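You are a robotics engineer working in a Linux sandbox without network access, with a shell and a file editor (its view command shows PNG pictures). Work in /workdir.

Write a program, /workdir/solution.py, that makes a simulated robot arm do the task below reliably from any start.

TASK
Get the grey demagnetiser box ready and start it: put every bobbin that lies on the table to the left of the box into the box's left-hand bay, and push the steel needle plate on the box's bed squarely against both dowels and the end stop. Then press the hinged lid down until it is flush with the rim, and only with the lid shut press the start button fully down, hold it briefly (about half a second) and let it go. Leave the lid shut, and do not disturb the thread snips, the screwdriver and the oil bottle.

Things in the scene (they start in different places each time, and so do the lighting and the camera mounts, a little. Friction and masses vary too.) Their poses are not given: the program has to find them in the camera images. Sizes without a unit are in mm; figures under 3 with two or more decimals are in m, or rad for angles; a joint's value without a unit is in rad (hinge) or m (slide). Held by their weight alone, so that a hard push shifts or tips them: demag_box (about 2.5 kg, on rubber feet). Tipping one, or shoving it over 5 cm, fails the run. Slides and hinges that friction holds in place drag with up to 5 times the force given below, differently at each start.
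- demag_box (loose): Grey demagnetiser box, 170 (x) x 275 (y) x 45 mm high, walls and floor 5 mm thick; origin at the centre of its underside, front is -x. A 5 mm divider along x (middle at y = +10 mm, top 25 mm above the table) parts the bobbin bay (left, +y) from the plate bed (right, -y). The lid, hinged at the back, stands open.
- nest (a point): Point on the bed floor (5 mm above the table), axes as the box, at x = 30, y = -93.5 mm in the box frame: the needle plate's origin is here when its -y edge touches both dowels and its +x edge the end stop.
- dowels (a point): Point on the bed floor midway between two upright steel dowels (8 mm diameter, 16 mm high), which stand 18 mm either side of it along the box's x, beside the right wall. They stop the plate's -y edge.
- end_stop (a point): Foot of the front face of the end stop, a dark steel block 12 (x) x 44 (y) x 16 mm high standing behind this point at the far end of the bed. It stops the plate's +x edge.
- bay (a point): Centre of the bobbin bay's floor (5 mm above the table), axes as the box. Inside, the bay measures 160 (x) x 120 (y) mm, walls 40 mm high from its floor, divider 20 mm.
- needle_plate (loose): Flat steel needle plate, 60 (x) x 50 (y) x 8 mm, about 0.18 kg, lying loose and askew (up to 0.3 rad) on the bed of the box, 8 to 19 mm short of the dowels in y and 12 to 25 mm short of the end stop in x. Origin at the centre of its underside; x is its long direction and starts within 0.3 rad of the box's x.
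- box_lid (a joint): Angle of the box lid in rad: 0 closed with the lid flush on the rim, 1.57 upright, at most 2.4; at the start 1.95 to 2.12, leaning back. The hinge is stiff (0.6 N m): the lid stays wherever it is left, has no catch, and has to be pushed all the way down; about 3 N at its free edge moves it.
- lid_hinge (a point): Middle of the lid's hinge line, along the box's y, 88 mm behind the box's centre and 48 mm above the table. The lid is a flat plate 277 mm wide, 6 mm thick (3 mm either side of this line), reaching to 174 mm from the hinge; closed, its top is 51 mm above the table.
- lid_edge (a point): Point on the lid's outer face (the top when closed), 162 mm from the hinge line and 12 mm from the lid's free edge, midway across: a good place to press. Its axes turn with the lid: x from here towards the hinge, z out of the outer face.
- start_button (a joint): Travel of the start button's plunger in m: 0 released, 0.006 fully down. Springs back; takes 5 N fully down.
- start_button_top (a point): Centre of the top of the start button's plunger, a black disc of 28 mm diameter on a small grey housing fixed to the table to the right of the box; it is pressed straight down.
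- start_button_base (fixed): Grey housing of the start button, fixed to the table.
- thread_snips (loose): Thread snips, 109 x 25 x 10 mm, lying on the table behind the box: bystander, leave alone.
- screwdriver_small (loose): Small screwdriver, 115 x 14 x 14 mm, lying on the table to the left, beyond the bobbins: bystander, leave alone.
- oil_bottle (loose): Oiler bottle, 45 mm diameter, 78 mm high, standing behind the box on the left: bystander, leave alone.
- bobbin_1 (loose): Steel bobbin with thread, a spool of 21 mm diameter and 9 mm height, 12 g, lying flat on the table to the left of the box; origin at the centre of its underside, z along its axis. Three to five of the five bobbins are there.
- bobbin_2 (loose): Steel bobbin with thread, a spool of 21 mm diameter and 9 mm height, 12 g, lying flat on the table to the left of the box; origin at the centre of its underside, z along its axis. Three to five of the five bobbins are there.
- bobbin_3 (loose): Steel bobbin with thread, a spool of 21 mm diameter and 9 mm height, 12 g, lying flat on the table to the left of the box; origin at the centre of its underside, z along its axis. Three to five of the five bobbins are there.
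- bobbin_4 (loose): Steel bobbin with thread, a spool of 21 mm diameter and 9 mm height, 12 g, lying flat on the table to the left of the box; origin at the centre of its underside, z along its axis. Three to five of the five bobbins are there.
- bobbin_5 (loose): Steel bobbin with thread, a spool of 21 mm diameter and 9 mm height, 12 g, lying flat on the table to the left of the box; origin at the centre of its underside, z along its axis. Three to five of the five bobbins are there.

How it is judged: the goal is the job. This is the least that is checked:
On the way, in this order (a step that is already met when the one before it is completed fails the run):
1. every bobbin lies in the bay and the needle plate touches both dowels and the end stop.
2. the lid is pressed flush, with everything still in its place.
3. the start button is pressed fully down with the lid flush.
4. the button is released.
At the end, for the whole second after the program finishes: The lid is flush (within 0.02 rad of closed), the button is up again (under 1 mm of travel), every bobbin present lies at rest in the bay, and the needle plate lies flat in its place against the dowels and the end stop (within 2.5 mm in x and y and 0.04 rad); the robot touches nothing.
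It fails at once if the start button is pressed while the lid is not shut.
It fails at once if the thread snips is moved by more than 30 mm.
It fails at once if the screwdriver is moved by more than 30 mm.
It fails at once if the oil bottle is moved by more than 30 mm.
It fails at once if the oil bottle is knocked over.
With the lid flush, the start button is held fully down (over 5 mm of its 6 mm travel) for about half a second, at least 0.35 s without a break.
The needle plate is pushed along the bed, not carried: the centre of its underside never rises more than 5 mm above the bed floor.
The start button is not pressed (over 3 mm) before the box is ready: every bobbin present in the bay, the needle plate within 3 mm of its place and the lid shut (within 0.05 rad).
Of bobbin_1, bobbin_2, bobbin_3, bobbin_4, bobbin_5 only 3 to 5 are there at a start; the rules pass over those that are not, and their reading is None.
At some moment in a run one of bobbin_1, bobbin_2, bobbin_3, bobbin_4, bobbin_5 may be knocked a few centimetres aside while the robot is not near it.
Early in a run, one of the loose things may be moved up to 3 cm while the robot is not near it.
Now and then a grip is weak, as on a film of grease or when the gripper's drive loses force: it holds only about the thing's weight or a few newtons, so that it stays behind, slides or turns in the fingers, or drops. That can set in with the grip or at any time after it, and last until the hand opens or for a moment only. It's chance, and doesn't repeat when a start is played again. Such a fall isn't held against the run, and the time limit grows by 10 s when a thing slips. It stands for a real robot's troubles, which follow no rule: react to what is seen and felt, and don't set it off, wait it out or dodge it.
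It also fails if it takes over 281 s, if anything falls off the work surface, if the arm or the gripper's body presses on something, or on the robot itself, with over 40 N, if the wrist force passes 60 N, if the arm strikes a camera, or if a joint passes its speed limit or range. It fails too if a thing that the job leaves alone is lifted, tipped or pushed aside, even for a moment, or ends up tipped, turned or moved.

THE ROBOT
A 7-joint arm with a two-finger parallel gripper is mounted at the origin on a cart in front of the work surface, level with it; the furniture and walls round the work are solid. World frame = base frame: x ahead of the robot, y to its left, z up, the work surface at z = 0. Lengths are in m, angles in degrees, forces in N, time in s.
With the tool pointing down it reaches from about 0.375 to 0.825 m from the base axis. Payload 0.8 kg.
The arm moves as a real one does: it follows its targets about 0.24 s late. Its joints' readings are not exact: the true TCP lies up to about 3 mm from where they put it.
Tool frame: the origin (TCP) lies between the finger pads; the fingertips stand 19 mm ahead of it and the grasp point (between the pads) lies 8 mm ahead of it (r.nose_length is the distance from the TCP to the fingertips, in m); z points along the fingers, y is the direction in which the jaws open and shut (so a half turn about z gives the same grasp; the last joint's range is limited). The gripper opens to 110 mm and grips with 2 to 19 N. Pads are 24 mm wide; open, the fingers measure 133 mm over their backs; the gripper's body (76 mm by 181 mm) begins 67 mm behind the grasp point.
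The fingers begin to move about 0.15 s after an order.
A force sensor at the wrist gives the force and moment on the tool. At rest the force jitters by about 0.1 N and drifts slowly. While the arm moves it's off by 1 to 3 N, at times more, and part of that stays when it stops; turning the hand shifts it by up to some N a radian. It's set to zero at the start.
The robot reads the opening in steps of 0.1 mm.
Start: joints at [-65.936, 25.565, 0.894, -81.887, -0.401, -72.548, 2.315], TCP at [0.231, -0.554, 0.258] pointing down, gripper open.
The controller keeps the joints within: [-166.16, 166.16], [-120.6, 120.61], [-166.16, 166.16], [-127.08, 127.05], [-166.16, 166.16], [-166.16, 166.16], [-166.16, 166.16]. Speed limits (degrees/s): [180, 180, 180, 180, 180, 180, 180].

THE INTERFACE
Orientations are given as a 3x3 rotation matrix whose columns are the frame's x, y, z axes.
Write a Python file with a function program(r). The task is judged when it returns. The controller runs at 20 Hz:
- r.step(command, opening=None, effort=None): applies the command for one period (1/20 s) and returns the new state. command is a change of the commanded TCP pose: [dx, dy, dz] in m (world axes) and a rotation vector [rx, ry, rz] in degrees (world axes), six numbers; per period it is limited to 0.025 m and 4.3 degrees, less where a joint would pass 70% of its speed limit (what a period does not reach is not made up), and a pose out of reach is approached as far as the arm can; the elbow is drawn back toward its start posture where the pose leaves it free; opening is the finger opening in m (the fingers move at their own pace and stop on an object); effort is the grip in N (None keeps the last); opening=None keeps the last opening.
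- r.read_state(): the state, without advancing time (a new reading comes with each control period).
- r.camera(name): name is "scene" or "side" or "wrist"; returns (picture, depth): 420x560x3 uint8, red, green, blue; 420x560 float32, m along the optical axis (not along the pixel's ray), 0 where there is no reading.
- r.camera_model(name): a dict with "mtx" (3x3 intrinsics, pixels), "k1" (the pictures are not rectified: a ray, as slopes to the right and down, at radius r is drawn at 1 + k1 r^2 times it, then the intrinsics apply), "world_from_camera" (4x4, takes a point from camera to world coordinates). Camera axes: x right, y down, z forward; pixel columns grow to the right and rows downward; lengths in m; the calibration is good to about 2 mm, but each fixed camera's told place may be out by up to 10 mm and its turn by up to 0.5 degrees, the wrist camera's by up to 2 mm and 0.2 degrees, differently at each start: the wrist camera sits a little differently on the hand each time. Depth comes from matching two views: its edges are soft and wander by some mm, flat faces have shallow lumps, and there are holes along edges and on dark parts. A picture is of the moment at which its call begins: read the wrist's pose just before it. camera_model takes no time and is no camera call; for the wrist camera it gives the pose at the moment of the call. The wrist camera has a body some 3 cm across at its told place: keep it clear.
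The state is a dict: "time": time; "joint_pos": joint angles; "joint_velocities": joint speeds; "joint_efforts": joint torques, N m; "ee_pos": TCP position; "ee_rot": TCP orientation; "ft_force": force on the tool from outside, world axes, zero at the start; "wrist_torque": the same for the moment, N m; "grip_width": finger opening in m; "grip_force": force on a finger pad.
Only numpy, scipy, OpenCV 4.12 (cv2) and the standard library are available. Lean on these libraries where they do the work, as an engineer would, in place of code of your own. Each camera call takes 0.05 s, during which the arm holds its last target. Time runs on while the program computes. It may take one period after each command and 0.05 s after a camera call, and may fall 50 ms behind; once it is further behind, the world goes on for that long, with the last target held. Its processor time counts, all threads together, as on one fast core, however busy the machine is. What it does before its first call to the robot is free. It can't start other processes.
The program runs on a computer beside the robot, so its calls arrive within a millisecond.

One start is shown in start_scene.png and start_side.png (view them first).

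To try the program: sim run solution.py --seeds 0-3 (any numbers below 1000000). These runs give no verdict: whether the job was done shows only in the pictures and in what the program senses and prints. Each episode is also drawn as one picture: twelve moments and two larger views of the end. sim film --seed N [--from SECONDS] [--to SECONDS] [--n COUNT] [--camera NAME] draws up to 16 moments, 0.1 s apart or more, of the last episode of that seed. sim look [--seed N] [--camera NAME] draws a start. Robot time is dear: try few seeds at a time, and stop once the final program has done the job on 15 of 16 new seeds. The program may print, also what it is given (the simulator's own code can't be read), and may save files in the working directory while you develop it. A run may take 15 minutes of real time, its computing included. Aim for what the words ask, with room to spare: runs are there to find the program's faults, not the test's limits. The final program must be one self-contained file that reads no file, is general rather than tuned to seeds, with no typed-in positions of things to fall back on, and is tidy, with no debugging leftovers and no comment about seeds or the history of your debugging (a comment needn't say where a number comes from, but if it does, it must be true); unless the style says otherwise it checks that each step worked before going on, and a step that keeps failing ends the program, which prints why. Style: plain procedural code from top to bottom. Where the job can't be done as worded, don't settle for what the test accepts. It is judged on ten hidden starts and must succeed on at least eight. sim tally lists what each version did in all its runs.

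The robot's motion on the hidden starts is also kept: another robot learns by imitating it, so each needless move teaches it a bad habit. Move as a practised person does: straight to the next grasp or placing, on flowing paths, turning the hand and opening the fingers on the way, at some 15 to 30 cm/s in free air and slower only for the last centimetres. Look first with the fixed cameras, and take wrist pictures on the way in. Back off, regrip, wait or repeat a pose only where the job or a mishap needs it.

View /workdir/start_scene.png

View /workdir/start_side.png

```bash
cd /workdir; ls -la; sim --help; sim run --help; sim look --help; python3 -c "import matplotlib; print(1)"; nproc
```

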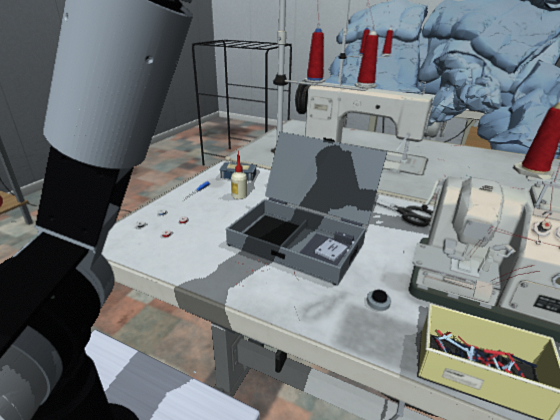

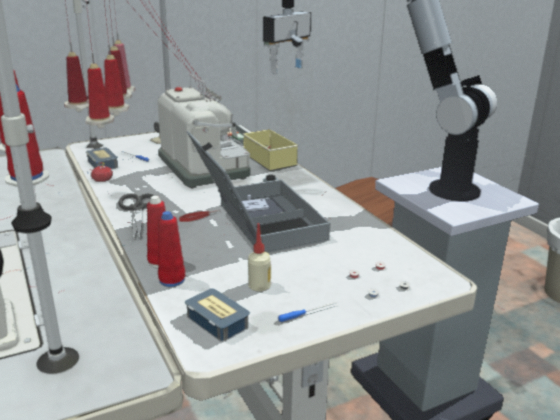

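```text
total 692
drwxr-xr-x  3 agent agent   4096 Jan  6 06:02 .
drwxr-xr-x 23 root  root    4096 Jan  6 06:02 ..
drwxr-xr-x  2 agent agent   4096 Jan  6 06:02 pics
-rw-r--r--  1 agent agent 354708 Jan  1  1970 start_scene.png
-rw-r--r--  1 agent agent 337586 Jan  1  1970 start_side.png
usage: sim [-h] {run,look,film,tally} ...

positional arguments:
  {run,look,film,tally}

options:
  -h, --help            show this help message and exit
usage: sim run [-h] [--seeds SEEDS] [--film] program

positional arguments:
  program

options:
  -h, --help     show this help message and exit
  --seeds SEEDS
  --film
usage: sim look [-h] [--seed SEED] [--camera CAMERA]

options:
  -h, --help       show this help message and exit
  --seed SEED
  --camera CAMERA
4
Traceback (most recent call last):
  File "<string>", line 1, in <module>
    import matplotlib; print(1)
    ^^^^^^^^^^^^^^^^^
ModuleNotFoundError: No module named 'matplotlib'
```

```bash
cd /workdir; mkdir -p d; cat > grab.py <<'E'
import numpy as np, pickle, time
def program(r):
    s=r.read_state(); print(s, r.nose_length)
    out={'s':s}
    for n in ['scene','side','wrist']:
        m=r.camera_model(n); p,d=r.camera(n); out[n]=(m,p,d); print(n,m)
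    print([a for a in dir(r) if not a.startswith('_')])
    pickle.dump(out,open('d/g_%d.pkl'%int(time.time()*1000),'wb'))
E
sim run grab.py --seeds 0-3; ls d pics
```

```text
seed 0: ran (1.45 s)
  peaks (forces smoothed over 0.04 s; joint_speed as a share of its limit): {'wrist_N': 0.01, 'joint_speed': 0.0}
  printed:
    {'time': 0.0, 'joint_pos': array([-65.93671323,  25.60194857,   0.89896752, -81.93792928,
            -0.39106772, -72.54966975,   2.3161181 ]), 'joint_velocities': array([-0.10561755, -0.0428329 , -0.10219722, -0.00719497,  0.05805839,
            0.17412185,  0.00710834]), 'joint_efforts': array([-4.69242586e-02, -1.70072666e+01, -5.39988826e-01,  8.95171093e+00,
           -3.33799909e-01, -4.19783857e-03,  4.52838520e-02]), 'ee_pos': array([ 0.23127336, -0.55328654,  0.25676768]), 'ee_rot': array([[ 3.85515011e-01, -9.22701481e-01, -3.90938161e-04],
           [-9.22700316e-01, -3.85515152e-01,  1.48120419e-03],
           [-1.51742188e-03, -2.10307685e-04, -9.99998827e-01]]), 'ft_force': array([0., 0., 0.]), 'wrist_torque': array([-0.00379264, -0.00245322, -0.00570473]), 'grip_force': 0.0, 'grip_width': 0.10989} 0.019
    scene {'mtx': array([[354.52845035,   0.        , 278.60019489],
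           [  0.        , 354.52845035, 207.94714624],
           [  0.        ,   0.        ,   1.        ]]), 'k1': 0.013589152806583892, 'world_from_camera': array([[ 0.42237017, -0.44906415,  0.78736575, -0.11041979],
           [-0.90586155, -0.17854186,  0.3841063 , -0.31710897],
           [-0.03191062, -0.87547941, -0.48220071,  0.46259168],
           [ 0.        ,  0.        ,  0.        ,  1.        ]])}
    side {'mtx': array([[591.64926175,   0.        , 273.10221086],
           [  0.        , 591.64926175, 206.54516499],
           [  0.        ,   0.        ,   1.        ]]), 'k1': -0.04369724954882486, 'world_from_camera': array([[-0.89641341,  0.19437589, -0.39832275,  1.08077524],
           [ 0.4431405 ,  0.37615396, -0.81371659,  1.08688383],
           [-0.00833621, -0.90593941, -0.42332528,  0.62373217],
           [ 0.        ,  0.        ,  0.        ,  1.        ]])}
    wrist {'mtx': array([[356.67293401,   0.        , 280.38740392],
           [  0.        , 356.67293401, 210.72350228],
           [  0.        ,   0.        ,   1.        ]]), 'k1': -0.03814477202064636, 'world_from_camera': array([[-0.92325965, -0.37162912, -0.09738278,  0.24920268],
           [-0.38417511,  0.89379367,  0.23139222, -0.61846392],
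           [ 0.00104802,  0.25104714, -0.96797429,  0.38920461],
           [ 0.        ,  0.        ,  0.        ,  1.        ]])}
    ['IKError', 'camera', 'camera_model', 'nose_length', 'read_state', 'step']
seed 1: ran (1.45 s)
  peaks (forces smoothed over 0.04 s; joint_speed as a share of its limit): {'wrist_N': 0.01, 'joint_speed': 0.0}
  printed:
    {'time': 0.0, 'joint_pos': array([-65.9358276 ,  25.6027602 ,   0.89773244, -81.93881083,
            -0.39081755, -72.54732723,   2.3143676 ]), 'joint_velocities': array([-0.09041458, -0.00422281,  0.09615503,  0.08274504,  0.07110872,
            0.09520657,  0.03689373]), 'joint_efforts': array([-4.03190578e-02, -1.69581176e+01, -5.16361125e-01,  9.01021728e+00,
           -2.90018633e-01,  1.46788081e-02,  4.45143114e-02]), 'ee_pos': array([ 0.23127417, -0.55329051,  0.25675367]), 'ee_rot': array([[ 3.85538399e-01, -9.22691709e-01, -3.90636667e-04],
           [-9.22690563e-01, -3.85538542e-01,  1.46900350e-03],
           [-1.50604284e-03, -2.05920490e-04, -9.99998845e-01]]), 'ft_force': array([0., 0., 0.]), 'wrist_torque': array([ 0.00562949, -0.01288001,  0.00381068]), 'grip_force': 0.0, 'grip_width': 0.10989} 0.019
    scene {'mtx': array([[354.52845035,   0.        , 278.60019489],
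           [  0.        , 354.52845035, 207.94714624],
           [  0.        ,   0.        ,   1.        ]]), 'k1': 0.013589152806583892, 'world_from_camera': array([[ 0.43691839, -0.43070344,  0.78968149, -0.09251823],
           [-0.89948422, -0.2038176 ,  0.38650552, -0.29755574],
           [-0.00551827, -0.87917742, -0.47646261,  0.46142998],
           [ 0.        ,  0.        ,  0.        ,  1.        ]])}
    side {'mtx': array([[591.64926175,   0.        , 273.10221086],
           [  0.        , 591.64926175, 206.54516499],
           [  0.        ,   0.        ,   1.        ]]), 'k1': -0.04369724954882486, 'world_from_camera': array([[-0.89110686,  0.20446896, -0.40511851,  1.09846914],
           [ 0.45373726,  0.38740432, -0.80252127,  1.09145963],
           [-0.00714603, -0.89894958, -0.43799383,  0.64741543],
           [ 0.        ,  0.        ,  0.        ,  1.        ]])}
    wrist {'mtx': array([[356.67293401,   0.        , 280.38740392],
           [  0.        , 356.67293401, 210.72350228],
           [  0.        ,   0.        ,   1.        ]]), 'k1': -0.03814477202064636, 'world_from_camera': array([[-0.92325965, -0.37162912, -0.09738278,  0.24920277],
           [-0.38417511,  0.89379367,  0.23139222, -0.6184639 ],
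           [ 0.00104802,  0.25104714, -0.96797429,  0.38920463],
           [ 0.        ,  0.        ,  0.        ,  1.        ]])}
    ['IKError', 'camera', 'camera_model', 'nose_length', 'read_state', 'step']
seed 2: ran (1.45 s)
  peaks (forces smoothed over 0.04 s; joint_speed as a share of its limit): {'wrist_N': 0.01, 'joint_speed': 0.0}
  printed:
    {'time': 0.0, 'joint_pos': array([-65.93463555,  25.60279051,   0.89830203, -81.93801187,
            -0.39178108, -72.54661672,   2.31495781]), 'joint_velocities': array([ 0.06315619,  0.03725795,  0.04620904, -0.08298869,  0.05827458,
            0.04215885,  0.00475652]), 'joint_efforts': array([-4.78109247e-02, -1.70032308e+01, -5.89818143e-01,  8.95117483e+00,
           -3.20335025e-01, -8.62168140e-04, -7.87852635e-03]), 'ee_pos': array([ 0.23129062, -0.55329426,  0.25675909]), 'ee_rot': array([[ 3.85560949e-01, -9.22682287e-01, -3.90408876e-04],
           [-9.22681183e-01, -3.85561097e-01,  1.44055870e-03],
           [-1.47970447e-03, -1.95200256e-04, -9.99998886e-01]]), 'ft_force': array([0., 0., 0.]), 'wrist_torque': array([ 0.00141777,  0.00739658, -0.00402846]), 'grip_force': 0.0, 'grip_width': 0.10989} 0.019
    scene {'mtx': array([[354.52845035,   0.        , 278.60019489],
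           [  0.        , 354.52845035, 207.94714624],
           [  0.        ,   0.        ,   1.        ]]), 'k1': 0.013589152806583892, 'world_from_camera': array([[ 4.34901485e-01, -4.38618457e-01,  7.86431527e-01,
            -1.16366539e-01],
           [-9.00477548e-01, -2.10926005e-01,  3.80329340e-01,
            -3.14186019e-01],
           [-9.40608073e-04, -8.73569728e-01, -4.86698106e-01,
             4.67217975e-01],
           [ 0.00000000e+00,  0.00000000e+00,  0.00000000e+00,
             1.00000000e+00]])}
    side {'mtx': array([[591.64926175,   0.        , 273.10221086],
           [  0.        , 591.64926175, 206.54516499],
           [  0.        ,   0.        ,   1.        ]]), 'k1': -0.04369724954882486, 'world_from_camera': array([[-0.89012043,  0.21817593, -0.40010608,  1.10465481],
           [ 0.45523259,  0.38486198, -0.80289759,  1.08887117],
           [-0.02118731, -0.89681688, -0.44189431,  0.64320998],
           [ 0.        ,  0.        ,  0.        ,  1.        ]])}
    wrist {'mtx': array([[356.67293401,   0.        , 280.38740392],
           [  0.        , 356.67293401, 210.72350228],
           [  0.        ,   0.        ,   1.        ]]), 'k1': -0.03814477202064636, 'world_from_camera': array([[-0.92325965, -0.37162912, -0.09738278,  0.24920297],
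           [-0.38417511,  0.89379367,  0.23139222, -0.61846376],
           [ 0.00104802,  0.25104714, -0.96797429,  0.38920458],
           [ 0.        ,  0.        ,  0.        ,  1.        ]])}
    ['IKError', 'camera', 'camera_model', 'nose_length', 'read_state', 'step']
seed 3: ran (1.45 s)
  peaks (forces smoothed over 0.04 s; joint_speed as a share of its limit): {'wrist_N': 0.01, 'joint_speed': 0.0}
  printed:
    {'time': 0.0, 'joint_pos': array([-65.9354945 ,  25.60263116,   0.89741748, -81.93811251,
            -0.38962559, -72.54779388,   2.31523707]), 'joint_velocities': array([ 0.00888792,  0.05777667, -0.03661207, -0.05878237,  0.00790562,
           -0.0469666 , -0.00880131]), 'joint_efforts': array([ 2.08808770e-03, -1.69822425e+01, -5.64158009e-01,  8.90628940e+00,
           -3.21612809e-01,  2.76651256e-02,  5.47719109e-02]), 'ee_pos': array([ 0.23128038, -0.55328987,  0.25675934]), 'ee_rot': array([[ 3.85519357e-01, -9.22699673e-01, -3.72215282e-04],
           [-9.22698528e-01, -3.85519471e-01,  1.47068767e-03],
           [-1.50049928e-03, -2.23536073e-04, -9.99998849e-01]]), 'ft_force': array([0., 0., 0.]), 'wrist_torque': array([-0.00374667, -0.00520855, -0.00796477]), 'grip_force': 0.0, 'grip_width': 0.10989} 0.019
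    scene {'mtx': array([[354.52845035,   0.        , 278.60019489],
           [  0.        , 354.52845035, 207.94714624],
           [  0.        ,   0.        ,   1.        ]]), 'k1': 0.013589152806583892, 'world_from_camera': array([[ 0.46925641, -0.41252042,  0.78078507, -0.10551202],
           [-0.88270126, -0.2443913 ,  0.40138681, -0.30160652],
           [ 0.02523683, -0.8775533 , -0.47881448,  0.47177154],
           [ 0.        ,  0.        ,  0.        ,  1.        ]])}
    side {'mtx': array([[591.64926175,   0.        , 273.10221086],
           [  0.        , 591.64926175, 206.54516499],
           [  0.        ,   0.        ,   1.        ]]), 'k1': -0.04369724954882486, 'world_from_camera': array([[-0.90159821,  0.17621069, -0.39505754,  1.08029992],
           [ 0.43213548,  0.40803003, -0.80422038,  1.08820053],
           [ 0.01948312, -0.89580204, -0.44402604,  0.64060506],
           [ 0.        ,  0.        ,  0.        ,  1.        ]])}
    wrist {'mtx': array([[356.67293401,   0.        , 280.38740392],
           [  0.        , 356.67293401, 210.72350228],
           [  0.        ,   0.        ,   1.        ]]), 'k1': -0.03814477202064636, 'world_from_camera': array([[-0.92325965, -0.37162912, -0.09738278,  0.24920278],
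           [-0.38417511,  0.89379367,  0.23139222, -0.61846389],
           [ 0.00104802,  0.25104714, -0.96797429,  0.38920463],
           [ 0.        ,  0.        ,  0.        ,  1.        ]])}
    ['IKError', 'camera', 'camera_model', 'nose_length', 'read_state', 'step']
4 run
d:
g_1799215391392.pkl
g_1799215391698.pkl
g_1799215391906.pkl
g_1799215391962.pkl

pics:
```

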